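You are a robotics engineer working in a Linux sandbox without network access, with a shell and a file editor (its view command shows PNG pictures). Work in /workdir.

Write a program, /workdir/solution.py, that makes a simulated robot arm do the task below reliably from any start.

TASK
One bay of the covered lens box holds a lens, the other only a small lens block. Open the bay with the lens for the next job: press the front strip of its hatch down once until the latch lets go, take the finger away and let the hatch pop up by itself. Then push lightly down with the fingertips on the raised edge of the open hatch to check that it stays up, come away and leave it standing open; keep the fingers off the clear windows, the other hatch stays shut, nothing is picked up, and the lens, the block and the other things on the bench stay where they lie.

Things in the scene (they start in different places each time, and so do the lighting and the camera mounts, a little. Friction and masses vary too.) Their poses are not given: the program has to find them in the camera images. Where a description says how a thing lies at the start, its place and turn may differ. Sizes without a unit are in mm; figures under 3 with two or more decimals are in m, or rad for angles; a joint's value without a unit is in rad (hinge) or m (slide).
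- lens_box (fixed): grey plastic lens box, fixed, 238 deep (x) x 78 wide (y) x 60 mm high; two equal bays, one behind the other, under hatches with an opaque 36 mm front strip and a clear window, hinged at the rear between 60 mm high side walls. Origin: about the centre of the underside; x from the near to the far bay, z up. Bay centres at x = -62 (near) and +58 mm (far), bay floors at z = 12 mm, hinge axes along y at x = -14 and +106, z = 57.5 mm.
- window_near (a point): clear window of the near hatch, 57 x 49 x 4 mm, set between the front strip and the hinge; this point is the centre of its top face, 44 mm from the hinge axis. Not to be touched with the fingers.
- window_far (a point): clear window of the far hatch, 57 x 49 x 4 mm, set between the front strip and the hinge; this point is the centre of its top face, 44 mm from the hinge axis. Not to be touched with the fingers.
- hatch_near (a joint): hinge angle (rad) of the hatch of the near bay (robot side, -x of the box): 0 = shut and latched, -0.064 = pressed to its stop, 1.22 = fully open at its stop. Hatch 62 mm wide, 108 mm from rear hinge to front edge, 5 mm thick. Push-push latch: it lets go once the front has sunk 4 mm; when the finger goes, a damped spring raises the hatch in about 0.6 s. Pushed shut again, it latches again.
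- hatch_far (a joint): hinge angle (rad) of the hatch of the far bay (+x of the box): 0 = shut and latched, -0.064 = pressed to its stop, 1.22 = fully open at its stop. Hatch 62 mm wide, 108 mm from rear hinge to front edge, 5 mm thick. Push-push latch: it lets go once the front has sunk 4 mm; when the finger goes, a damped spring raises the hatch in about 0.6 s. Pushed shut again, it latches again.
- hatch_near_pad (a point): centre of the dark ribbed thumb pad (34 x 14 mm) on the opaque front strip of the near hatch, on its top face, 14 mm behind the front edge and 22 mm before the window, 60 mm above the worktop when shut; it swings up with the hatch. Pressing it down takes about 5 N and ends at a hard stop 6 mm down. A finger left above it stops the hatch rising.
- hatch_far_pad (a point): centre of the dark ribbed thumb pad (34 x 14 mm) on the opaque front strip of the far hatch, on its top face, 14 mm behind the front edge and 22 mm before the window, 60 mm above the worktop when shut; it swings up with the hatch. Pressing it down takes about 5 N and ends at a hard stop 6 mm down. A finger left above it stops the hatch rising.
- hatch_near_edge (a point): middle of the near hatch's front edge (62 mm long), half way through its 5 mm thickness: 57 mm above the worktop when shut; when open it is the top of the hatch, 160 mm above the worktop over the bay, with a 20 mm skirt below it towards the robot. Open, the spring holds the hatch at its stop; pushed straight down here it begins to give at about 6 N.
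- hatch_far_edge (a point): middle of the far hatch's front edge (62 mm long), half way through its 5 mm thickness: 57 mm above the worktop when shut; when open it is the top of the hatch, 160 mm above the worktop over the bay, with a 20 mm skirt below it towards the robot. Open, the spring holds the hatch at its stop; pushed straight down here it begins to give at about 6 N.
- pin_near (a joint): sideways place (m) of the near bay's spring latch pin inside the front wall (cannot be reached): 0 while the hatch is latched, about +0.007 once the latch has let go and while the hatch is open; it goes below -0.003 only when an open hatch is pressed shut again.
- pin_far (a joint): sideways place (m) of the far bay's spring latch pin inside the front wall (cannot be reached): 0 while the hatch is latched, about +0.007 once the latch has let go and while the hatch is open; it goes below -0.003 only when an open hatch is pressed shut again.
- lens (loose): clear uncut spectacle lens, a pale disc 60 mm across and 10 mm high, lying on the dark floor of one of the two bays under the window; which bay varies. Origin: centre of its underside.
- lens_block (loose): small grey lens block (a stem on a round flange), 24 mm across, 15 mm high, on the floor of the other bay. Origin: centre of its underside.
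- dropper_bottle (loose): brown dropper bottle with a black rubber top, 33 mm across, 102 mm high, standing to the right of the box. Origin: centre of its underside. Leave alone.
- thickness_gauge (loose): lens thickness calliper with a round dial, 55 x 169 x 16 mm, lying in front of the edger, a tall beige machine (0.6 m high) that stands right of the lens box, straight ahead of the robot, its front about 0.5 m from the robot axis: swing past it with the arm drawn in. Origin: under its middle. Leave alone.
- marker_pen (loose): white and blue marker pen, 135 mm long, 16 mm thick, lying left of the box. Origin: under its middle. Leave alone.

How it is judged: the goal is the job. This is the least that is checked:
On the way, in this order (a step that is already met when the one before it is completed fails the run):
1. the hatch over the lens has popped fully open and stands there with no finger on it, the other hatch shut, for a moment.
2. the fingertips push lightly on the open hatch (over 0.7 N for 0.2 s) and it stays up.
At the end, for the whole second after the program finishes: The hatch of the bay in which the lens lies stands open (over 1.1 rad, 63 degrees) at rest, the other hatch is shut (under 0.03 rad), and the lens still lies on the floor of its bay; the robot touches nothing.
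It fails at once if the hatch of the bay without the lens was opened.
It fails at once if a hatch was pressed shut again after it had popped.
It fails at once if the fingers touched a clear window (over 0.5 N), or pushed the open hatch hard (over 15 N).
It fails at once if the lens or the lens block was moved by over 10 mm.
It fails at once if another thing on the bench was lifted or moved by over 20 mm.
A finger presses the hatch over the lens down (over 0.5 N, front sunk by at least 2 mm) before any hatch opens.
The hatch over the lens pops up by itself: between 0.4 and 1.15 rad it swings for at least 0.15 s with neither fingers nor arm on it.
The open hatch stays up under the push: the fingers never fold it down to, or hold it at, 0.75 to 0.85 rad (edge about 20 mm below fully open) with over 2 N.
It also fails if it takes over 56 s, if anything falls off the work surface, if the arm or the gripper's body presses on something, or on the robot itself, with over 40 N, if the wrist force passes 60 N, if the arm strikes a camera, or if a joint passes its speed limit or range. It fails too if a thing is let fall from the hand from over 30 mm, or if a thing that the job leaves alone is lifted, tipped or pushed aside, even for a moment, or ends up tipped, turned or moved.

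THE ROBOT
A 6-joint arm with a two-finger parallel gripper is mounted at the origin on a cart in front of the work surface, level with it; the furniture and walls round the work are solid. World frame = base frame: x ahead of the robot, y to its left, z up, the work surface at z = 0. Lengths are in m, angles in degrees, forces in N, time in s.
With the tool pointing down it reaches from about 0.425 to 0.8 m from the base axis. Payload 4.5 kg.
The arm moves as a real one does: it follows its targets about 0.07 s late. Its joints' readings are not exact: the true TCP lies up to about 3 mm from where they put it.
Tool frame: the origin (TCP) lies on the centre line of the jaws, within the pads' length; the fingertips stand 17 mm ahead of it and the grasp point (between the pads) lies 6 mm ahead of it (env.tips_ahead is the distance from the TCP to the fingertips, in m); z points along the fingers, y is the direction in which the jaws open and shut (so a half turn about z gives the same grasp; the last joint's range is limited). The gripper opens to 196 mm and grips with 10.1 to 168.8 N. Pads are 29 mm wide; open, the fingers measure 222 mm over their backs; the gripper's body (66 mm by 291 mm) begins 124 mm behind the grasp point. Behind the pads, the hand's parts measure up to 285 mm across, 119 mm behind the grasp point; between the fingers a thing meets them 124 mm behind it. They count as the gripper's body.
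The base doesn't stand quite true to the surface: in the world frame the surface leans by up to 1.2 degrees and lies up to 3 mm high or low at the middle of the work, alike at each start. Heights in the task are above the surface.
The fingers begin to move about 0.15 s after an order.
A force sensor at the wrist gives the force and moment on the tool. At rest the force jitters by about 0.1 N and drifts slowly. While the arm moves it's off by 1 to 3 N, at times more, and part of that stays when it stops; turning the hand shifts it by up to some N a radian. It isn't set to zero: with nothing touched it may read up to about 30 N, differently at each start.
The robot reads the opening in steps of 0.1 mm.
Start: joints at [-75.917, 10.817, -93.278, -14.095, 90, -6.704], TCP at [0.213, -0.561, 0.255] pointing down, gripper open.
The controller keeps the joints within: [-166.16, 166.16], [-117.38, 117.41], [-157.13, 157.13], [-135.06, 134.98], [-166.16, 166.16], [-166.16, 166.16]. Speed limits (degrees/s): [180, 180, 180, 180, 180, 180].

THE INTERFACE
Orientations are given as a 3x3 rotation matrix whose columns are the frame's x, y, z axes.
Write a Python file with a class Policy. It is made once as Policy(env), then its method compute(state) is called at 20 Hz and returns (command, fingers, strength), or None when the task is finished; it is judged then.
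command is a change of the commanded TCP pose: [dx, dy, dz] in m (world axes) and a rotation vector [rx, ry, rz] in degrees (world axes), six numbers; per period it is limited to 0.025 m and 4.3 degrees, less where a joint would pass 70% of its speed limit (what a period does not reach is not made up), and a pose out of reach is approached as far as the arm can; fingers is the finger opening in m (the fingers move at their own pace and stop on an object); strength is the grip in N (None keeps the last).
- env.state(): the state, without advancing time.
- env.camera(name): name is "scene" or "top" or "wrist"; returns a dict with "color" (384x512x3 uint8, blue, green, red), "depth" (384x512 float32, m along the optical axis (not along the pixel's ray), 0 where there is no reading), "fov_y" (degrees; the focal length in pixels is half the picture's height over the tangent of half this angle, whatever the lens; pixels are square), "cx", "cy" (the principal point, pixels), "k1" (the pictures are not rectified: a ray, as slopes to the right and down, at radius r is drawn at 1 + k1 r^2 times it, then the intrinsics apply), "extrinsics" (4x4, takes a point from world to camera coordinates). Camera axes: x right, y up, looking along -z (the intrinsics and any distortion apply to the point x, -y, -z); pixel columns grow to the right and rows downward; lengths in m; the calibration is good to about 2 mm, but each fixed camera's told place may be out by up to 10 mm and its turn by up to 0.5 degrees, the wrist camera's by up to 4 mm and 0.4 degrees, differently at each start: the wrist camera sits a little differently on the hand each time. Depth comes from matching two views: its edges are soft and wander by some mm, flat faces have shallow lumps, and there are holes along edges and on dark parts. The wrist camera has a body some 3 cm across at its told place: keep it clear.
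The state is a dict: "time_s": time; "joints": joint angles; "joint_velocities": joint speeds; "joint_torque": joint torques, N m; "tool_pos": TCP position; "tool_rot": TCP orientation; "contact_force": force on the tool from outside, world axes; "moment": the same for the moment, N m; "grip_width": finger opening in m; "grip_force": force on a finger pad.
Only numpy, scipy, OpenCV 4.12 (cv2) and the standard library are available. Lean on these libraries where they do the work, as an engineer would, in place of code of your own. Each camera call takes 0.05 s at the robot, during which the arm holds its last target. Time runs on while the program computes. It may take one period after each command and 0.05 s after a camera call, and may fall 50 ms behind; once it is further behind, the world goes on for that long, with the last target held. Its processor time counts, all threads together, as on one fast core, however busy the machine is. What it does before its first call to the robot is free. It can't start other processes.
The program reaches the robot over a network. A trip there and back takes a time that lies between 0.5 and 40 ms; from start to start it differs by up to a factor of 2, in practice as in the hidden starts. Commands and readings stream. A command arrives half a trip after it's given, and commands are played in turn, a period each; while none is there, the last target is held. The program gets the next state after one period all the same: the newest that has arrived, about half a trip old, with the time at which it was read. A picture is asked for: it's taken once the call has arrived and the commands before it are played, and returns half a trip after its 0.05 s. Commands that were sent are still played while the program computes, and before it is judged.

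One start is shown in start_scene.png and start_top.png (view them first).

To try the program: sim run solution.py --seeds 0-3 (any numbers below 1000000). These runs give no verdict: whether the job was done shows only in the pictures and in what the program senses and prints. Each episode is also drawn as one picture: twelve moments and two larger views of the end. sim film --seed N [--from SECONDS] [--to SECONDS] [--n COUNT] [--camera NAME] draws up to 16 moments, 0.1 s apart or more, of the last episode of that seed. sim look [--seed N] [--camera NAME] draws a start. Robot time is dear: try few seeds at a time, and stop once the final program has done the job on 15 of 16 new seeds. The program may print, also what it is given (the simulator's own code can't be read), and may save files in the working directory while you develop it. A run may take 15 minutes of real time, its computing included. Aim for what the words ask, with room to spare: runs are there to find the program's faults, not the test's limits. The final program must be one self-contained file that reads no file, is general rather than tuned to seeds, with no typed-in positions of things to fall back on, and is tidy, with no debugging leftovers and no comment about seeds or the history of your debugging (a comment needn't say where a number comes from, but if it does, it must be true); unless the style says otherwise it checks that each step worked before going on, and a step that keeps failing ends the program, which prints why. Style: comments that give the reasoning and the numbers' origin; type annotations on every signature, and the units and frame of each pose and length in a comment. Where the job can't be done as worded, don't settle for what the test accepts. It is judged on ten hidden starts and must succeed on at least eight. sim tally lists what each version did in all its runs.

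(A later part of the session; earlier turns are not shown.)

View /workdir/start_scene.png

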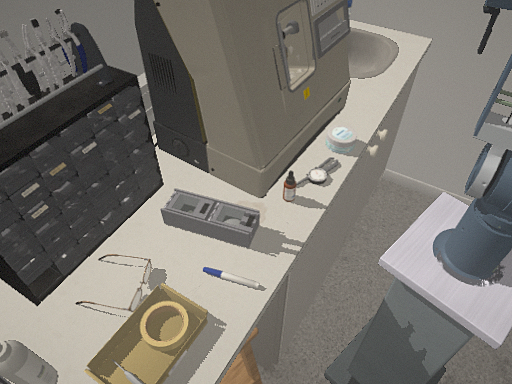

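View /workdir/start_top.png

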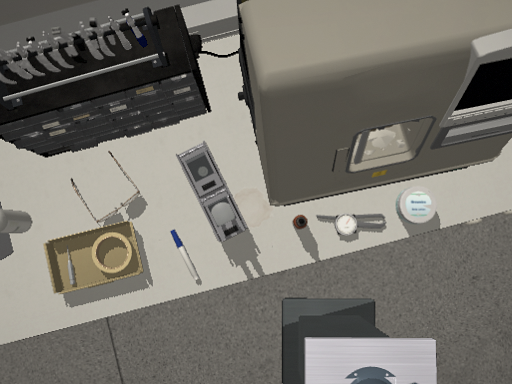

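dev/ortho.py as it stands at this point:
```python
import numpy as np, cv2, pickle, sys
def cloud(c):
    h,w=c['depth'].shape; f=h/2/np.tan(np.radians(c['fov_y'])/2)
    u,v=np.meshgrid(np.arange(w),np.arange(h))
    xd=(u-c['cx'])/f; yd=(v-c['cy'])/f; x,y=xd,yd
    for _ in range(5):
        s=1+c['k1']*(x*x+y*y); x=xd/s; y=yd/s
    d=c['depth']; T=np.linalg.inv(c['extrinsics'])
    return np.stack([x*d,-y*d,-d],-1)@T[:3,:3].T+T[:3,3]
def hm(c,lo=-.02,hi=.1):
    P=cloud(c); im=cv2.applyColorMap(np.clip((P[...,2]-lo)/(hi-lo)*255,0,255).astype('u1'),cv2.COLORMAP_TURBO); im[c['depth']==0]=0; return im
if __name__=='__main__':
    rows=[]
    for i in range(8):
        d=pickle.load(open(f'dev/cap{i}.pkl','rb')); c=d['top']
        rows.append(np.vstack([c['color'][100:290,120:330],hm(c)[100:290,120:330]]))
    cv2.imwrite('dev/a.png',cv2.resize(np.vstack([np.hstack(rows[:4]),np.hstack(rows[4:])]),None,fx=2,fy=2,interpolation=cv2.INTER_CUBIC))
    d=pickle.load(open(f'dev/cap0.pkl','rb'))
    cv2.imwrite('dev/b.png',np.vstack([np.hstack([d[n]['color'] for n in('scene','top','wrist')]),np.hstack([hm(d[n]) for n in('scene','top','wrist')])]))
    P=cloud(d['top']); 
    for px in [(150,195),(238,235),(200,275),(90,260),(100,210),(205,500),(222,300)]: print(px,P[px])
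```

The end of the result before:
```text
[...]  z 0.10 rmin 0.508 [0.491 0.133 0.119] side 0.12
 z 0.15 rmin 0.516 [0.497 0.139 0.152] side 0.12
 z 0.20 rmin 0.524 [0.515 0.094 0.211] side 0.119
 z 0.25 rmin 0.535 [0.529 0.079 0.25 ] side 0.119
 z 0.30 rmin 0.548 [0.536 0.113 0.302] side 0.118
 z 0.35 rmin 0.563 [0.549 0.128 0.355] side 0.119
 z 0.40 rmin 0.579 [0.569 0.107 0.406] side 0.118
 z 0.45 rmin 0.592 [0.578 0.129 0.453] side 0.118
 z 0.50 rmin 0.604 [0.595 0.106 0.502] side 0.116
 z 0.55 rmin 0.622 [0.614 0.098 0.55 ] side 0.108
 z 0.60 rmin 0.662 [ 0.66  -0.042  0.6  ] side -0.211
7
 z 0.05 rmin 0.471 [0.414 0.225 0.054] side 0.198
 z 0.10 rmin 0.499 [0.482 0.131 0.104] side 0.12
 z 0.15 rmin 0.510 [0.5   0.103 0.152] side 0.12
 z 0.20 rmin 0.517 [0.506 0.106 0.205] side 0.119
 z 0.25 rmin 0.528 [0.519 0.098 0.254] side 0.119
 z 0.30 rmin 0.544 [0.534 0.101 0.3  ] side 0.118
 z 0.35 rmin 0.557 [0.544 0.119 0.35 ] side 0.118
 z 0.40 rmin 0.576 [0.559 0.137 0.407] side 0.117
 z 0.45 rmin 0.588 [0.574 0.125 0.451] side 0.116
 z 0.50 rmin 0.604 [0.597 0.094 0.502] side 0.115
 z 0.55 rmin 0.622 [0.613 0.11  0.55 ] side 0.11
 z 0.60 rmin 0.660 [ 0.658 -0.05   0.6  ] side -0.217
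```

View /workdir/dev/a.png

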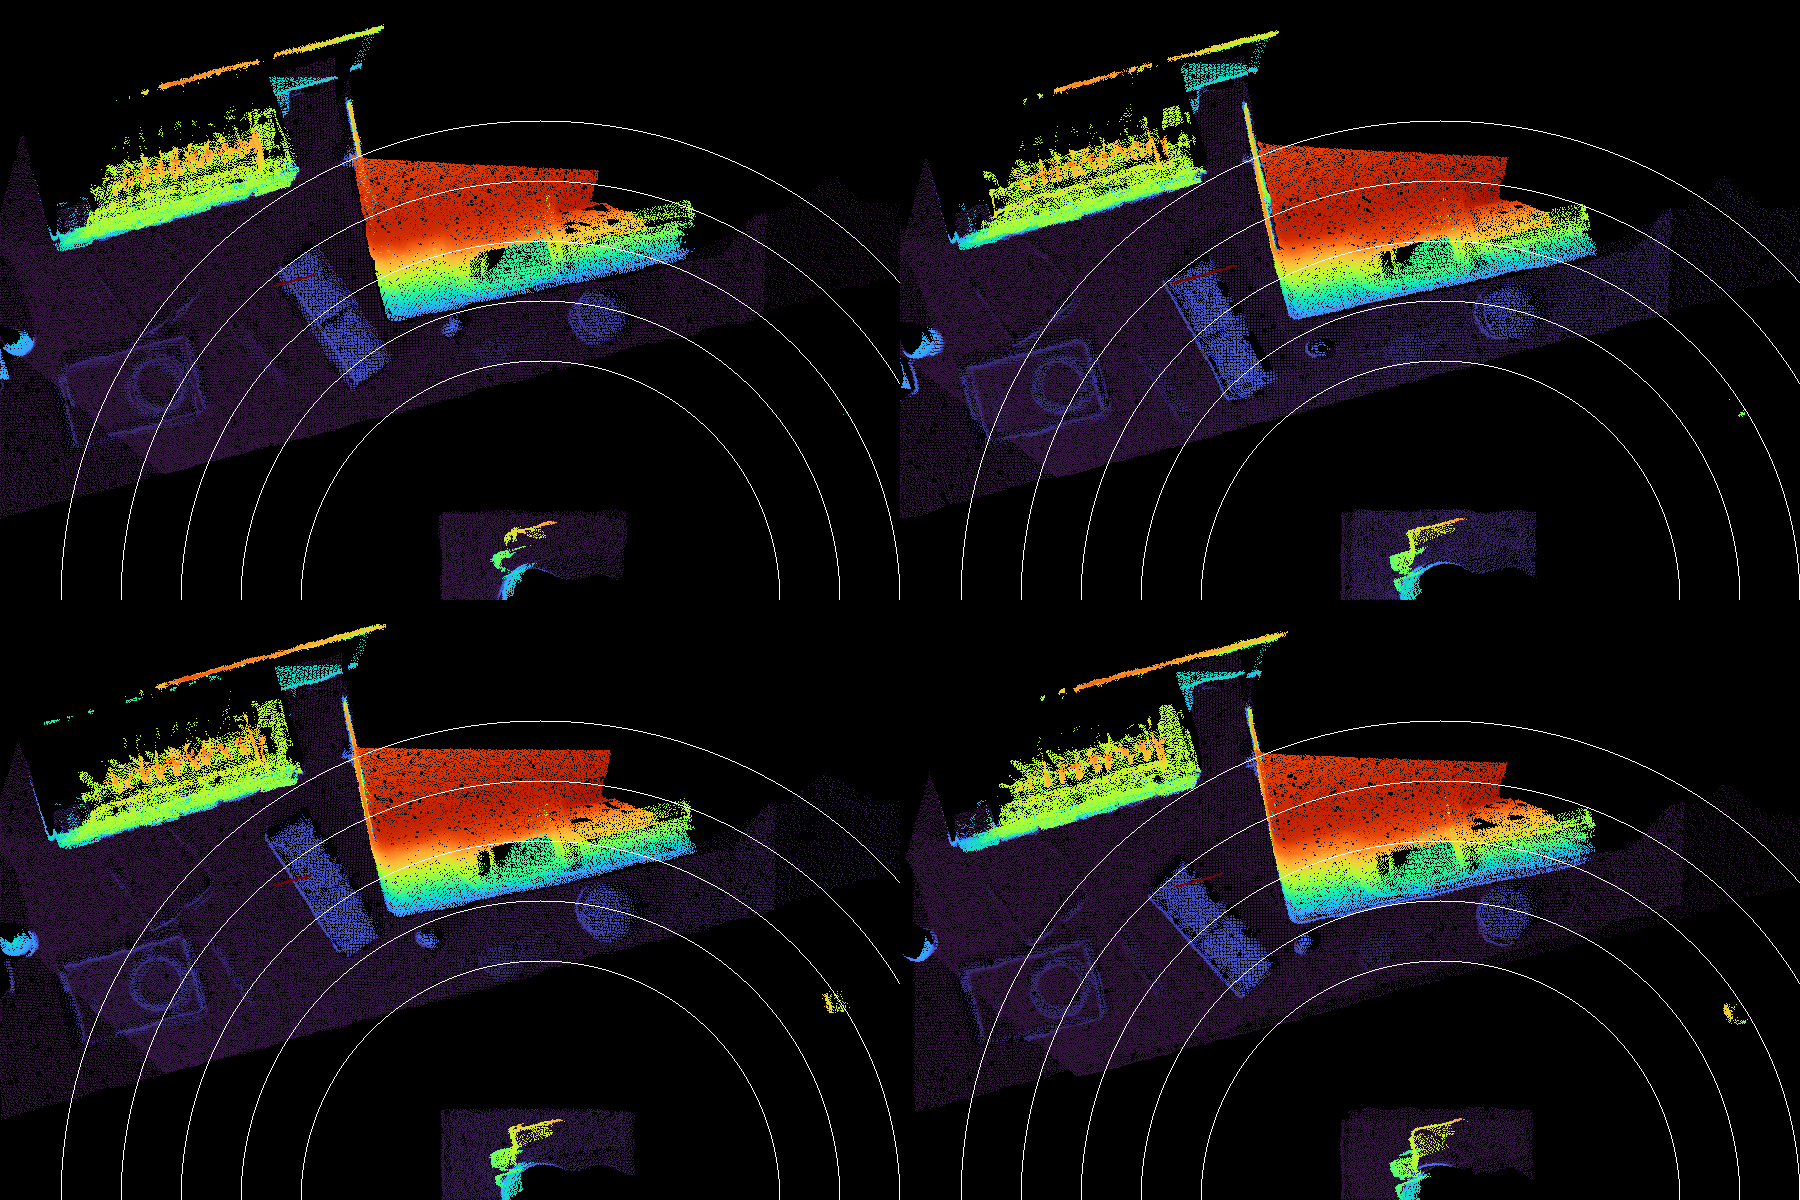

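```bash
cd /workdir; cat > dev/t.py <<'E'
from ortho import *
for i in (0,3):
    d=pickle.load(open(f'dev/cap{i}.pkl','rb'))
    for n in('top','scene'):
        P=cloud(d[n]); m=(P[...,2]>.63)&(d[n]['depth']>0)&(P[...,1]>.25)
        print(n,m.sum(),P[m].min(0) if m.any() else '',P[m].max(0) if m.any() else '',np.argwhere(m)[[0,-1]] if m.any() else '')
E
python3 dev/t.py
cat > dev/hover.py <<'E'
import numpy as np, pickle, os, cv2
from scipy.spatial.transform import Rotation as Rot
def cloud(c):
    h,w=c['depth'].shape; f=h/2/np.tan(np.radians(c['fov_y'])/2)
    u,v=np.meshgrid(np.arange(w),np.arange(h))
    xd=(u-c['cx'])/f; yd=(v-c['cy'])/f; x,y=xd,yd
    for _ in range(3):
        s=1+c['k1']*(x*x+y*y); x=xd/s; y=yd/s
    d=c['depth']; T=np.linalg.inv(c['extrinsics'])
    return np.stack([x*d,-y*d,-d],-1)@T[:3,:3].T+T[:3,3]
def down(h): return np.array([[np.cos(h),np.sin(h),0],[np.sin(h),-np.cos(h),0],[0,0,-1]])
class Policy:
    def __init__(s, env):
        s.env=env; s.g=s.run(); s.f=.196; s.log=[]; s.pics=[]
    def compute(s,st):
        s.st=st; s.log.append(st); return next(s.g,None)
    def path(s,fn,T):
        n=int(T*20)
        for i in range(1,n+1):
            t=i/n; p,h=fn(t*t*(3-2*t)); R=down(h)
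            c=np.r_[p-s.p,Rot.from_matrix(R@s.R.T).as_rotvec(degrees=True)]; s.p,s.R,s.h=p,R,h
            yield c,s.f,20
    def line(s,p,h,T):
        p0,h0=s.p,s.h
        yield from s.path(lambda t:(p0+(p-p0)*t,h0+(h-h0)*t),T)
    def wait(s,T):
        for _ in range(int(T*20)): yield np.zeros(6),s.f,20
    def snap(s):
        d={n:s.env.camera(n) for n in ("scene","top","wrist")}; d['state']=s.env.state(); s.pics.append(d)
        print(s.st['time_s'],s.st['tool_pos'].round(4),(s.st['tool_pos']-s.p).round(4),s.st['joints'].round(1),s.st['contact_force'].round(1))
    def run(s):
        s.p=s.st['tool_pos'];s.R=s.st['tool_rot'];s.h=np.arctan2(s.R[1,0],s.R[0,0])
        s.snap(); P=cloud(s.pics[0]['top'])
        m=cv2.morphologyEx(cv2.morphologyEx((abs(P[...,2]-.06)<.02).astype('u1'),cv2.MORPH_CLOSE,np.ones((3,3))),cv2.MORPH_OPEN,np.ones((11,11)))
        n,l,stt,_=cv2.connectedComponentsWithStats(m); k=1+np.argmax(stt[1:,4]); q=P[(l==k)&(abs(P[...,2]-.06)<.02)][:,:2]
        c=q.mean(0); ax=np.linalg.svd(q-c,full_matrices=False)[2][0]; ax*=np.sign(ax@c); yaw=np.arctan2(ax[1],ax[0]); print(c,np.degrees(yaw))
        a0=s.h; a1=np.radians(45)
        pol=lambda r,a,z:np.array([r*np.cos(a),r*np.sin(a),z])
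        yield from s.line(pol(.43,a0,.28),a0,1.5)
        yield from s.path(lambda t:(pol(.43,a0+(a1-a0)*t,.28),a0+(a1-a0)*t),3)
        yield from s.wait(.4); s.snap()
        yield from s.line(s.p,yaw+np.pi/2,1.8)
        yield from s.line(np.r_[c-.04*ax,.23],s.h,1.5)
        yield from s.wait(.5); s.snap()
        s.f=0
        yield from s.wait(3); s.snap()
        yield from s.line(np.r_[c+.012*ax,.14],s.h,2.5)
        yield from s.wait(.5); s.snap()
        yield from s.line(np.r_[c+.012*ax,.11],s.h,3)
        yield from s.wait(1); s.snap()
        yield from s.line(np.r_[c+.012*ax,.10],s.h,3)
        yield from s.wait(1)
        yield from s.line(np.r_[c-.15*ax,.14],s.h,2)
        yield from s.wait(.5); s.snap()
        pickle.dump((s.pics,s.log),open('/workdir/dev/hover.pkl','wb'))
E
sim run dev/hover.py --seeds 6
```

```text
top 2187 [0.52255761 0.37402389 0.64073863] [0.69225981 0.55498068 1.07978161] [[ 0  0]
 [35  1]]
scene 0   
top 4392 [0.52658726 0.33778506 0.63362052] [0.71300701 0.59068013 1.10419602] [[ 0  0]
 [50  1]]
scene 0   
seed 6: ran (27.74 s, 0.05 s of it while the program computed)
  peaks (forces smoothed over 0.04 s; joint_speed as a share of its limit): {'wrist_N': 1.39, 'joint_speed': 0.36}
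  printed:
    0.0 [ 0.2128 -0.5605  0.2547] [0. 0. 0.] [-75.9  10.8 -93.3 -14.1  90.   -6.7] [-6.2 15.7  1.8]
    [0.52057063 0.35447064] 32.34905700824561
    5.0667 [0.3042 0.3037 0.2808] [ 0.0001 -0.0004  0.0008] [  35.6  -16.9 -114.5   -7.7   90.    -9.4] [-7.  15.   1.8]
    9.0417 [0.4869 0.3326 0.2307] [ 0.0001 -0.0005  0.0007] [ 27.5  10.4 -98.6 -19.   90.1 -94.9] [-6.6 14.8  1.9]
    12.2083 [0.4869 0.3326 0.2307] [ 0.0001 -0.0004  0.0007] [ 27.5  10.4 -98.6 -19.   90.1 -94.9] [-6.8 14.7  2.2]
    15.375 [0.5308 0.3605 0.1408] [ 0.0001 -0.0004  0.0008] [ 27.9  23.7 -98.5 -32.2  90.1 -94.5] [-6.7 14.8  2.2]
    19.5417 [0.5308 0.3605 0.1108] [ 0.0001 -0.0004  0.0008] [  27.9   26.4 -100.9  -37.3   90.1  -94.5] [-6.6 14.9  2.2]
    26.2167 [0.394  0.2738 0.1408] [ 0.0001 -0.0004  0.0008] [  26.3    1.5 -127.8  -39.3   90.1  -96. ] [-6.5 14.9  1.8]
seed 6 drawn, picture: /workdir/pics/film_9_6.png
1 run
```

```bash
cd /workdir; cat > dev/t.py <<'E'
from ortho import *
pics,log=pickle.load(open('dev/hover.pkl','rb'))
cv2.imwrite('dev/a.png',np.vstack([np.hstack([d[n]['color'] for n in('scene','top','wrist')]+[hm(d['wrist'],-.02,.25)]) for d in pics[2:]]))
F=np.array([s['contact_force'] for s in log]); 
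for s in log[::5]: print(round(s['time_s'],2),s['tool_pos'].round(4),(s['contact_force']-F[0]).round(2))
E
python3 dev/t.py
```

View /workdir/dev/a.png

View /workdir/pics/film_9_6.png

```text
0.0 [ 0.2128 -0.5605  0.2547] [0. 0. 0.]
0.42 [ 0.2106 -0.5539  0.2557] [ 0.09 -0.61 -0.23]
0.67 [ 0.2009 -0.5291  0.2608] [ 0.39 -1.06 -0.14]
0.92 [ 0.187  -0.4926  0.2668] [ 0.3  -0.29 -0.51]
1.17 [ 0.1722 -0.4536  0.2731] [0.29 0.38 0.53]
1.42 [ 0.1599 -0.4211  0.2783] [-0.45  0.76  0.29]
1.67 [ 0.1532 -0.4036  0.2809] [-0.64  0.8   0.13]
1.92 [ 0.1611 -0.3992  0.2809] [-1.46 -0.26 -0.09]
2.17 [ 0.1969 -0.3828  0.2809] [-0.74 -0.71 -0.35]
2.42 [ 0.2518 -0.3491  0.2809] [-0.13 -0.52 -0.52]
2.67 [ 0.3147 -0.2936  0.2809] [ 0.05 -0.39  0.43]
2.92 [ 0.3726 -0.2154  0.2809] [-0.16 -0.98 -1.56]
3.17 [ 0.4136 -0.1189  0.2808] [0.64 0.67 0.37]
3.42 [ 0.43   -0.0137  0.2807] [-0.18  0.93  1.16]
3.67 [0.421  0.088  0.2807] [-0.72  0.46 -0.75]
3.92 [0.3926 0.1755 0.2807] [-0.29  1.15 -0.55]
4.17 [0.3556 0.2416 0.2807] [-0.87  1.08 -0.38]
4.42 [0.3227 0.284  0.2806] [-2.06  1.12 -0.17]
4.67 [0.3053 0.3026 0.2807] [-1.9   0.15  0.39]
4.92 [0.3042 0.3037 0.2808] [-0.9  -0.69 -0.05]
5.34 [0.3042 0.3037 0.2808] [-0.86 -0.56 -0.29]
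5.59 [0.3041 0.3036 0.2808] [-0.52 -0.65  0.47]
5.84 [0.3041 0.3037 0.2807] [-0.93 -0.78 -0.05]
6.09 [0.3039 0.3037 0.2807] [-1.13 -1.28  1.04]
6.34 [0.3038 0.3037 0.2806] [-0.83 -0.39  0.16]
6.59 [0.3036 0.3037 0.2805] [-0.59 -1.35 -0.27]
6.84 [0.3035 0.3036 0.2804] [-0.13 -1.04  0.24]
7.09 [0.3036 0.3035 0.2804] [-0.8  -0.8  -0.04]
7.34 [0.3159 0.3055 0.2776] [-1.38 -1.22  0.95]
7.59 [0.3488 0.3107 0.2685] [-1.69 -1.53  0.49]
7.84 [0.3923 0.3175 0.2565] [-0.61 -1.01  0.39]
8.09 [0.4365 0.3245 0.2442] [-0.   -1.54 -0.15]
8.34 [0.4714 0.33   0.2345] [ 0.01 -0.89  0.06]
8.59 [0.4866 0.3325 0.2306] [ 0.28 -0.88  0.07]
8.84 [0.4869 0.3326 0.2307] [-0.54 -0.86  0.21]
9.26 [0.4869 0.3326 0.2307] [-0.65 -0.79  0.04]
9.51 [0.4869 0.3326 0.2307] [-0.41 -0.86  0.08]
9.76 [0.4869 0.3326 0.2307] [-0.47 -0.77  0.29]
10.01 [0.4869 0.3326 0.2307] [-0.51 -0.8  -0.05]
10.26 [0.4869 0.3326 0.2307] [-0.34 -1.04  0.12]
10.51 [0.4869 0.3326 0.2307] [-0.67 -0.74  0.2 ]
10.76 [0.4869 0.3326 0.2307] [-0.7  -0.97  0.15]
11.01 [0.4869 0.3326 0.2307] [-0.58 -0.74  0.2 ]
11.26 [0.4869 0.3326 0.2307] [-0.56 -0.72  0.15]
11.51 [0.4869 0.3326 0.2307] [-0.65 -0.92  0.12]
11.76 [0.4869 0.3326 0.2307] [-0.6  -0.62  0.16]
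12.01 [0.4869 0.3326 0.2307] [-0.72 -0.98  0.25]
12.43 [0.4869 0.3326 0.2307] [-0.55 -0.81  0.21]
12.68 [0.4885 0.3335 0.2298] [-0.71 -0.95  0.71]
12.93 [0.4914 0.3354 0.2224] [-0.82 -1.03  0.39]
13.18 [0.4961 0.3385 0.2121] [-0.25 -0.79  0.08]
13.43 [0.5019 0.3422 0.1999] [-0.71 -1.07 -0.05]
13.68 [0.5084 0.3463 0.1866] [-0.23 -1.24  0.35]
13.93 [0.5145 0.3502 0.1727] [-0.72 -1.34 -0.51]
14.18 [0.5208 0.3542 0.1607] [-0.18 -0.7   0.4 ]
14.43 [0.5259 0.3574 0.1506] [-0.86 -0.77  0.22]
14.68 [0.5294 0.3596 0.1436] [-0.15 -1.14  0.16]
14.93 [0.5308 0.3605 0.1408] [-0.34 -0.94  0.11]
15.18 [0.5308 0.3605 0.1408] [-0.59 -0.99  0.26]
15.59 [0.5308 0.3605 0.1408] [-0.57 -0.97  0.42]
15.84 [0.5312 0.3607 0.1407] [-0.35 -0.86  0.19]
16.09 [0.531  0.3606 0.1389] [-0.55 -0.68  0.27]
16.34 [0.5309 0.3606 0.1363] [-0.47 -1.18  0.14]
16.59 [0.5308 0.3605 0.1332] [-0.24 -0.81 -0.02]
16.84 [0.5308 0.3605 0.1297] [-0.24 -1.01  0.27]
17.09 [0.5308 0.3605 0.126 ] [-0.37 -0.74  0.38]
17.34 [0.5308 0.3605 0.1223] [-0.62 -0.69  0.06]
17.59 [0.5308 0.3605 0.1188] [-0.33 -0.79  0.21]
17.84 [0.5308 0.3605 0.1156] [-0.57 -0.85  0.12]
18.09 [0.5308 0.3605 0.1131] [-0.51 -0.87  0.04]
18.34 [0.5308 0.3605 0.1114] [-0.7  -1.03  0.2 ]
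18.59 [0.5308 0.3605 0.1108] [-0.41 -0.88  0.41]
18.84 [0.5308 0.3605 0.1108] [-0.49 -0.86  0.38]
19.09 [0.5308 0.3605 0.1108] [-0.37 -0.8   0.07]
19.34 [0.5308 0.3605 0.1108] [-0.33 -0.83  0.25]
19.77 [0.5308 0.3605 0.1108] [-0.55 -1.08  0.24]
20.02 [0.5308 0.3605 0.1106] [-0.51 -0.73  0.62]
20.27 [0.5308 0.3605 0.1101] [-0.43 -0.72  0.35]
20.52 [0.5308 0.3605 0.1093] [-0.57 -0.66  0.4 ]
20.77 [0.5308 0.3605 0.1083] [-0.26 -0.88  0.38]
21.02 [0.5308 0.3605 0.1071] [-0.52 -0.89  0.28]
21.27 [0.5308 0.3605 0.1059] [-0.38 -0.79  0.1 ]
21.52 [0.5308 0.3605 0.1046] [-0.32 -0.84  0.14]
21.77 [0.5308 0.3605 0.1034] [-0.51 -0.76  0.5 ]
22.02 [0.5308 0.3605 0.1024] [-0.31 -0.82  0.26]
22.27 [0.5308 0.3605 0.1016] [-0.5  -0.96  0.32]
22.52 [0.5308 0.3605 0.101 ] [-0.5  -0.68  0.28]
22.77 [0.5308 0.3605 0.1008] [-0.58 -0.77  0.21]
23.02 [0.5308 0.3605 0.1008] [-0.47 -0.61  0.25]
23.27 [0.5308 0.3605 0.1008] [-0.39 -0.6   0.08]
23.52 [0.5308 0.3605 0.1008] [-0.58 -0.82  0.19]
23.77 [0.5308 0.3605 0.1008] [-0.42 -0.73  0.46]
24.02 [0.5251 0.3574 0.1013] [ 0.75 -0.06 -0.22]
24.27 [0.5104 0.3479 0.1065] [ 0.12 -0.63 -0.24]
24.52 [0.489  0.3341 0.113 ] [-0.17 -0.81 -0.15]
24.77 [0.464  0.3183 0.1203] [-0.97 -1.06  0.02]
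25.02 [0.4392 0.3025 0.1281] [-0.32 -0.92  0.53]
25.27 [0.4169 0.2884 0.1345] [-0.14 -1.24  0.25]
25.52 [0.4007 0.2781 0.139 ] [-0.25 -1.21 -0.17]
25.77 [0.3941 0.2739 0.1408] [-0.5  -1.14  0.21]
26.02 [0.394  0.2738 0.1408] [-0.15 -0.78 -0.11]
```

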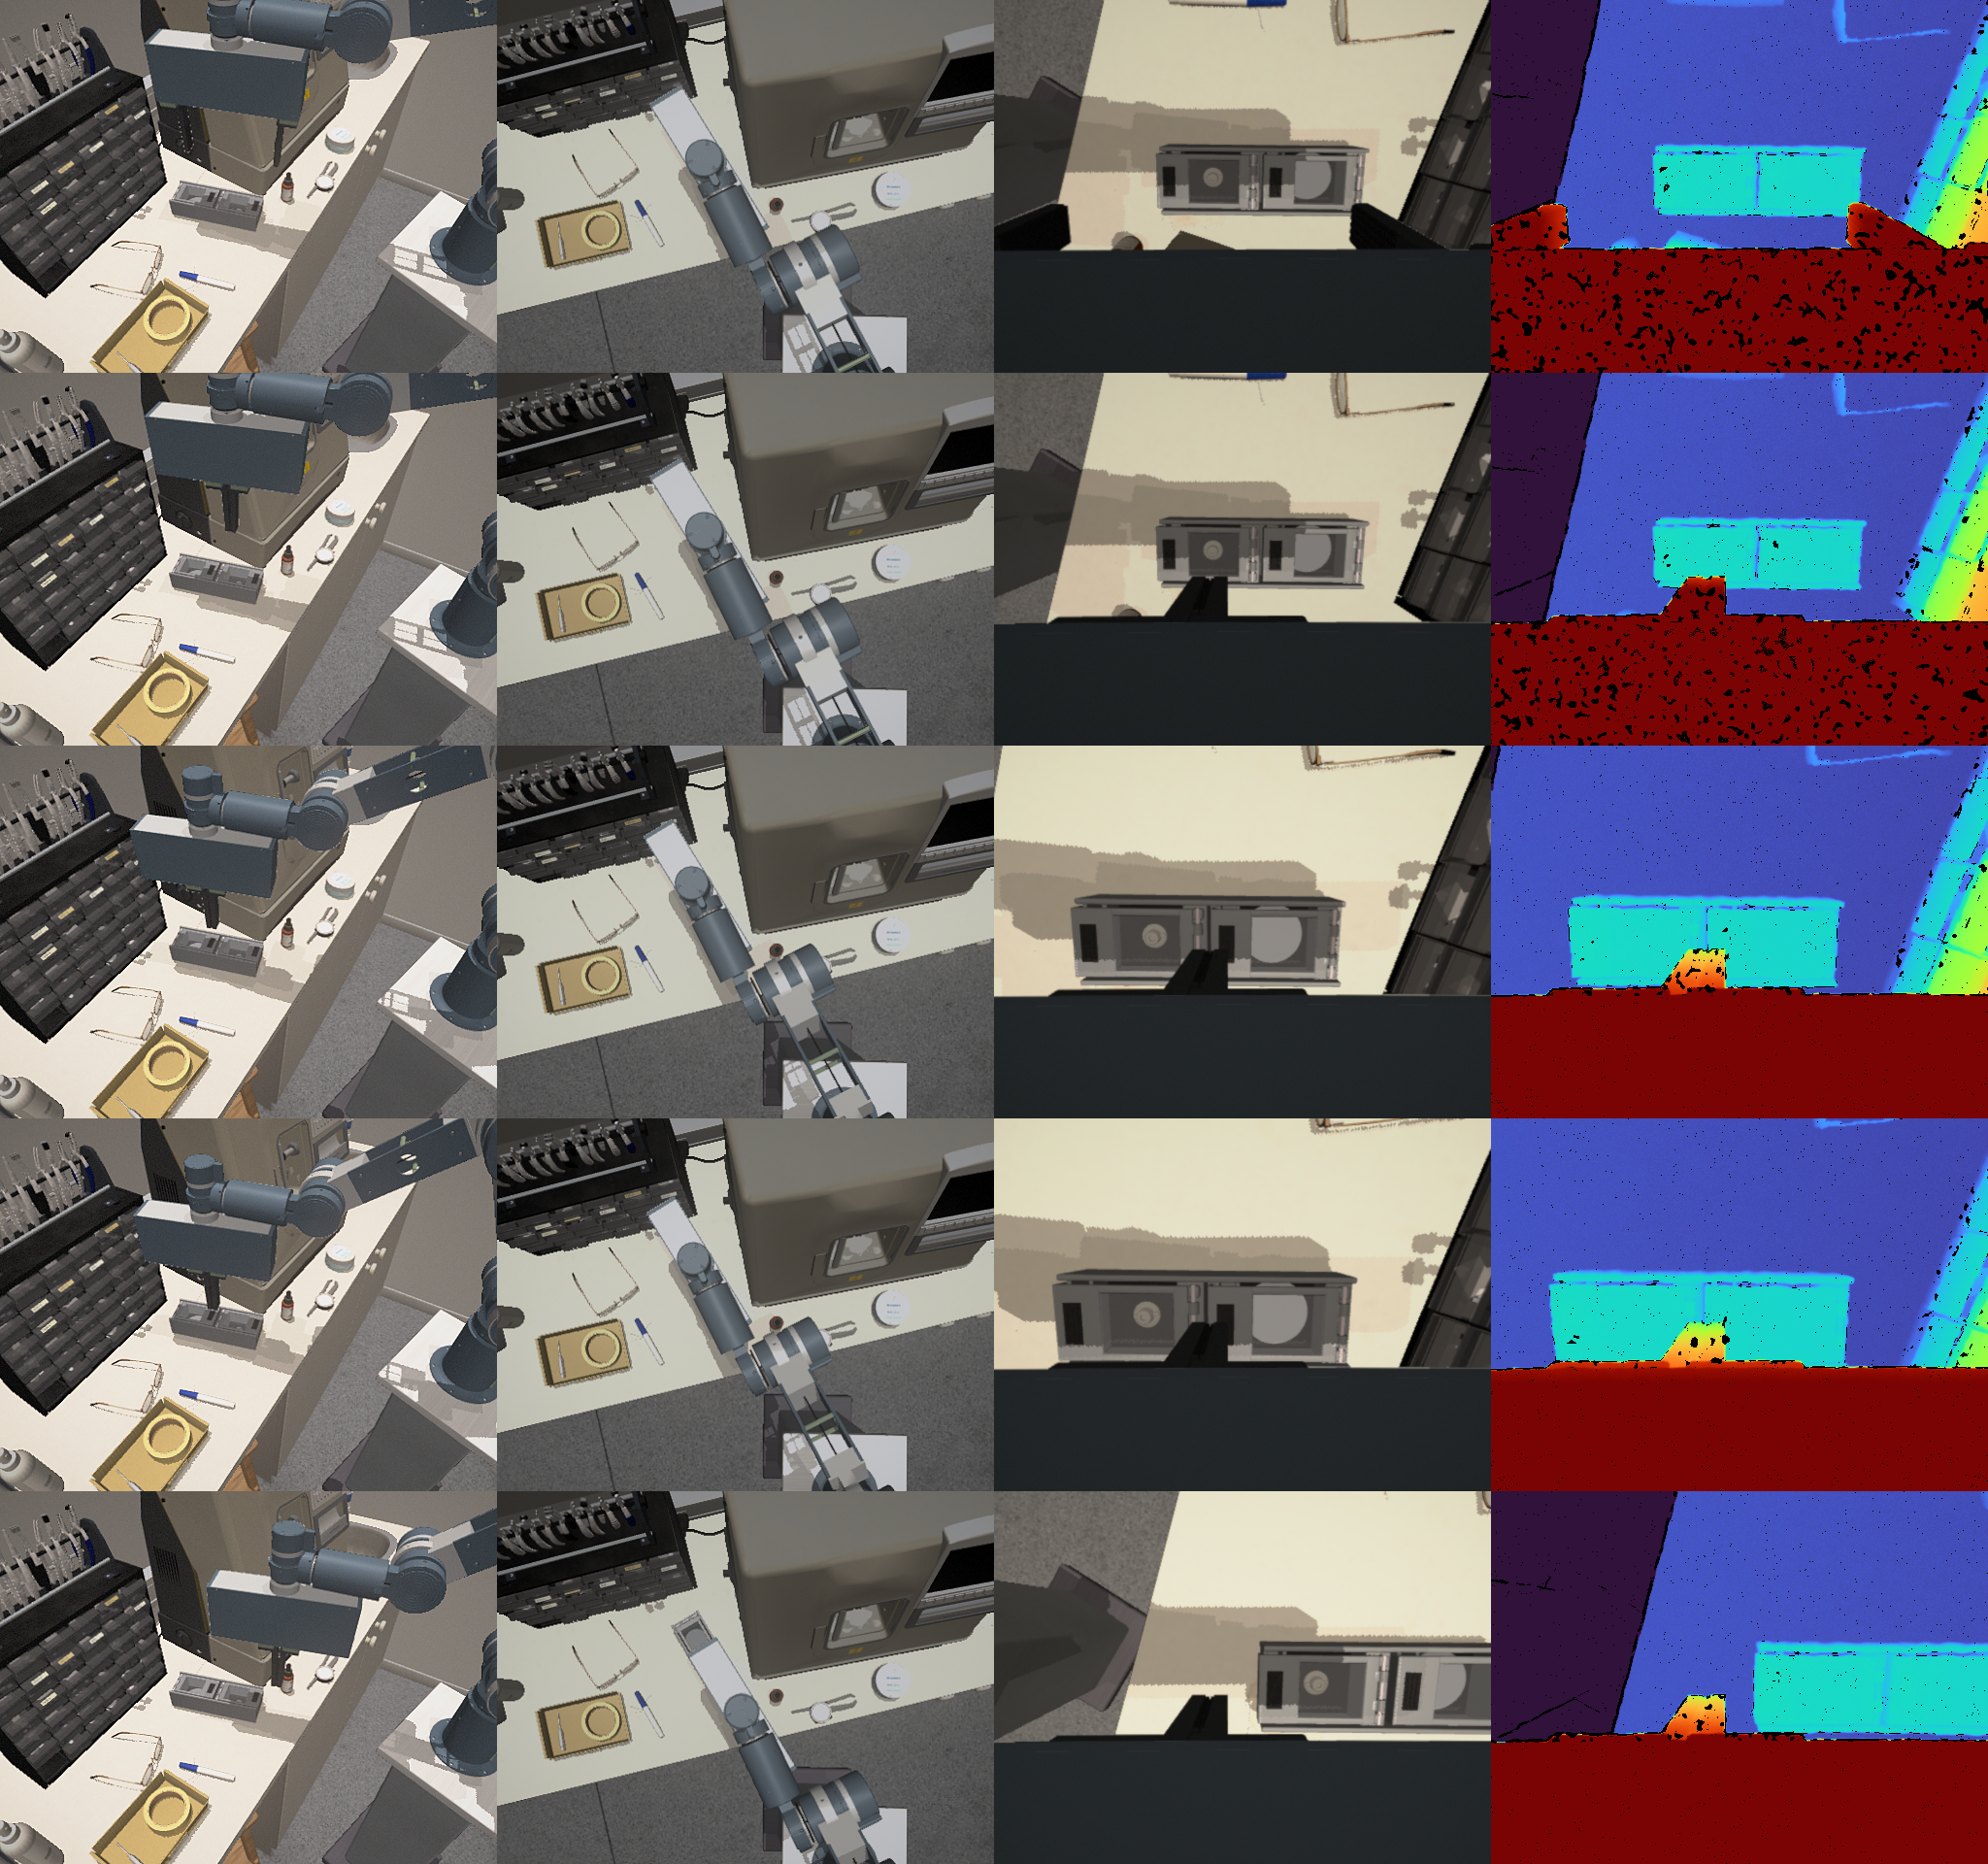

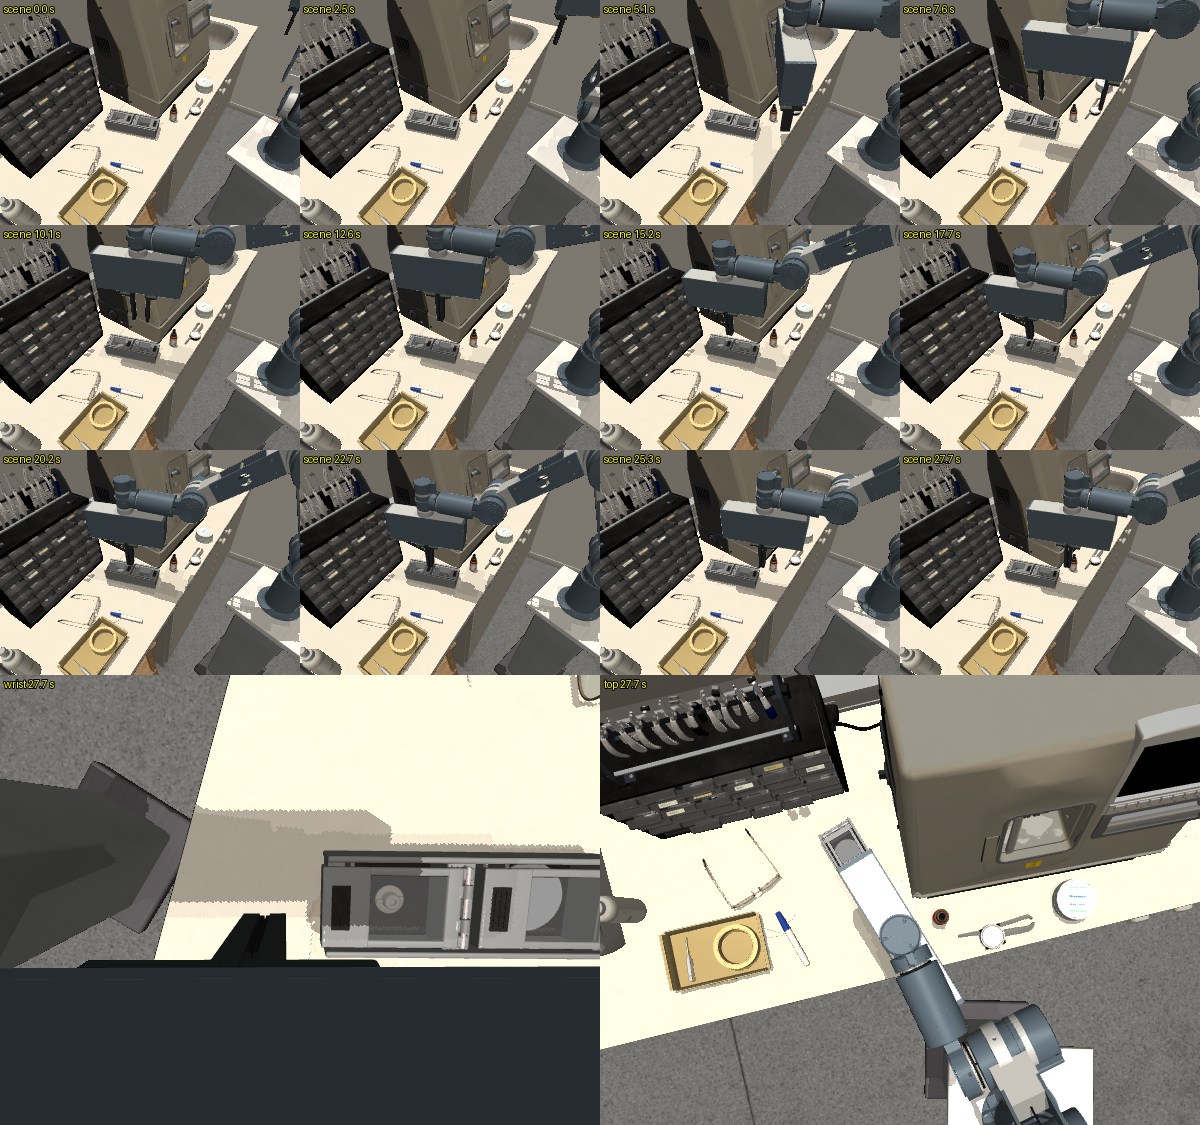

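```bash
cd /workdir; cat > dev/t.py <<'E'
from ortho import *
from scipy.spatial.transform import Rotation as Rot
pics,log=pickle.load(open('dev/hover.pkl','rb'))
a=cv2.resize(pics[4]['wrist']['color'][140:270,60:400],None,fx=5,fy=5,interpolation=cv2.INTER_NEAREST)
b=cv2.resize(pics[6]['wrist']['color'][140:270,60:400],None,fx=5,fy=5,interpolation=cv2.INTER_NEAREST)
g=lambda x:(255*(x/255.)**.55).astype('u1')
cv2.imwrite('dev/a.png',g(np.vstack([a,b])))
st=pics[6]['state'];print(st['grip_width'])
P=(cloud(pics[6]['wrist'])-st['tool_pos'])@st['tool_rot']
for r in (208,210,212,214,218,225,235,245): print(r,(P[r,[200,205,215,222,230,236,239]]*1000).round().astype(int).tolist())
T=np.linalg.inv(pics[6]['wrist']['extrinsics']); print((T[:3,3]-st['tool_pos'])@st['tool_rot'])
q=np.radians([s['joints'] for s in log]);p=np.array([s['tool_pos'] for s in log])
rp=p[:,0]*np.cos(q[:,0])+p[:,1]*np.sin(q[:,0])
A=np.c_[np.sin(q[:,1]),np.sin(q[:,1]-q[:,2]),np.ones(len(q))];print(np.linalg.lstsq(A,rp,rcond=None)[:2])
A=np.c_[np.cos(q[:,1]),np.cos(q[:,1]-q[:,2]),np.ones(len(q))];print(np.linalg.lstsq(A,p[:,2],rcond=None)[:2])
for i in range(8):
    d=pickle.load(open(f'dev/cap{i}.pkl','rb'));P=cloud(d['top'])
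    m=cv2.morphologyEx(cv2.morphologyEx((abs(P[...,2]-.06)<.02).astype('u1'),cv2.MORPH_CLOSE,np.ones((3,3))),cv2.MORPH_OPEN,np.ones((11,11)))
    n,l,stt,_=cv2.connectedComponentsWithStats(m); k=1+np.argmax(stt[1:,4]); q=P[(l==k)&(abs(P[...,2]-.06)<.02)][:,:2]
    c=q.mean(0); ax=np.linalg.svd(q-c,full_matrices=False)[2][0]; ax*=np.sign(ax@c); yaw=np.arctan2(ax[1],ax[0])
    Q=np.vstack([cloud(d[n])[(d[n]['depth']>0)&(cv2.dilate(d[n]['depth'],np.ones((3,3)))-cv2.erode(d[n]['depth'],np.ones((3,3)))<0.04)] for n in('top','scene')])
    Q=Q[(Q[:,2]>.08)&(Q[:,2]<.7)&(Q[:,0]>.3)]
    o=[]
    for x,z,t in[(-.108,.055,0),(.012,.055,0),(-.05,.16,0),(.07,.16,0),(.07,.16,15),(.07,.16,20),(-.04,.19,0)]:
        R=Rot.from_euler('ZY',[yaw,-np.radians(t)]).as_matrix()
        L=(Q-np.r_[c+x*ax,z])@R
        D=np.maximum(abs(L-[0,0,.19])-[.146,.033,.06],0); dd=np.sort(np.linalg.norm(D,axis=1))[5]; o.append(round(dd*1000))
    print(i,c.round(3),np.degrees(yaw).round(1),np.hypot(*c).round(3),np.degrees(np.arctan2(c[1],c[0])).round(1),o)
E
python3 dev/t.py
```

View /workdir/dev/a.png

```text
0.000504
208 [[-12, -32, 135], [-12, -27, 135], [-12, -17, 136], [-12, -10, 135], [-9, -1, 124], [-10, 5, 126], [-10, 8, 127]]
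210 [[-14, -32, 136], [4, -17, 58], [70, 21, -228], [-14, -10, 135], [11, 5, 25], [70, 21, -228], [11, 11, 25]]
212 [[-12, -30, 120], [14, -10, 6], [14, -4, 7], [70, 21, -228], [15, 6, 3], [70, 21, -228], [70, 21, -228]]
214 [[70, 21, -228], [15, -9, -1], [14, -3, 2], [11, 0, 14], [15, 7, -2], [15, 11, -2], [15, 12, 0]]
218 [[15, -11, -11], [15, -8, -11], [14, -2, -8], [14, 2, -8], [15, 7, -14], [15, 11, -14], [14, 13, -7]]
225 [[15, -8, -29], [15, -6, -29], [13, -1, -23], [15, 4, -27], [70, 21, -228], [15, 12, -28], [13, 13, -19]]
235 [[15, -6, -47], [15, -3, -46], [13, 1, -41], [15, 5, -48], [15, 9, -47], [14, 12, -45], [14, 14, -43]]
245 [[14, -4, -62], [13, -2, -58], [70, 21, -228], [70, 21, -228], [15, 10, -63], [15, 13, -64], [11, 14, -52]]
[ 0.0695321   0.02103131 -0.2279289 ]
(array([0.37317852, 0.30991006, 0.22532544]), array([2.53994913e-05]))
(array([ 0.37351581,  0.31116313, -0.03543366]), array([1.69419162e-05]))
0 [0.465 0.347] 33.7 0.58 36.7 [54, 54, 66, 21, 59, 64, 68]
1 [0.499 0.368] 40.0 0.62 36.4 [55, 34, 69, 0, 21, 35, 71]
2 [0.5   0.335] 25.8 0.602 33.8 [33, 33, 40, 0, 36, 39, 41]
3 [0.448 0.362] 28.7 0.576 38.9 [84, 84, 92, 33, 70, 85, 92]
4 [0.454 0.325] 25.4 0.558 35.6 [54, 54, 60, 40, 60, 60, 62]
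5 [0.431 0.337] 22.9 0.547 38.0 [68, 68, 73, 52, 73, 73, 74]
6 [0.521 0.354] 32.3 0.63 34.3 [42, 21, 52, 0, 8, 23, 55]
7 [0.454 0.377] 41.9 0.59 39.7 [86, 82, 101, 32, 67, 82, 104]
```

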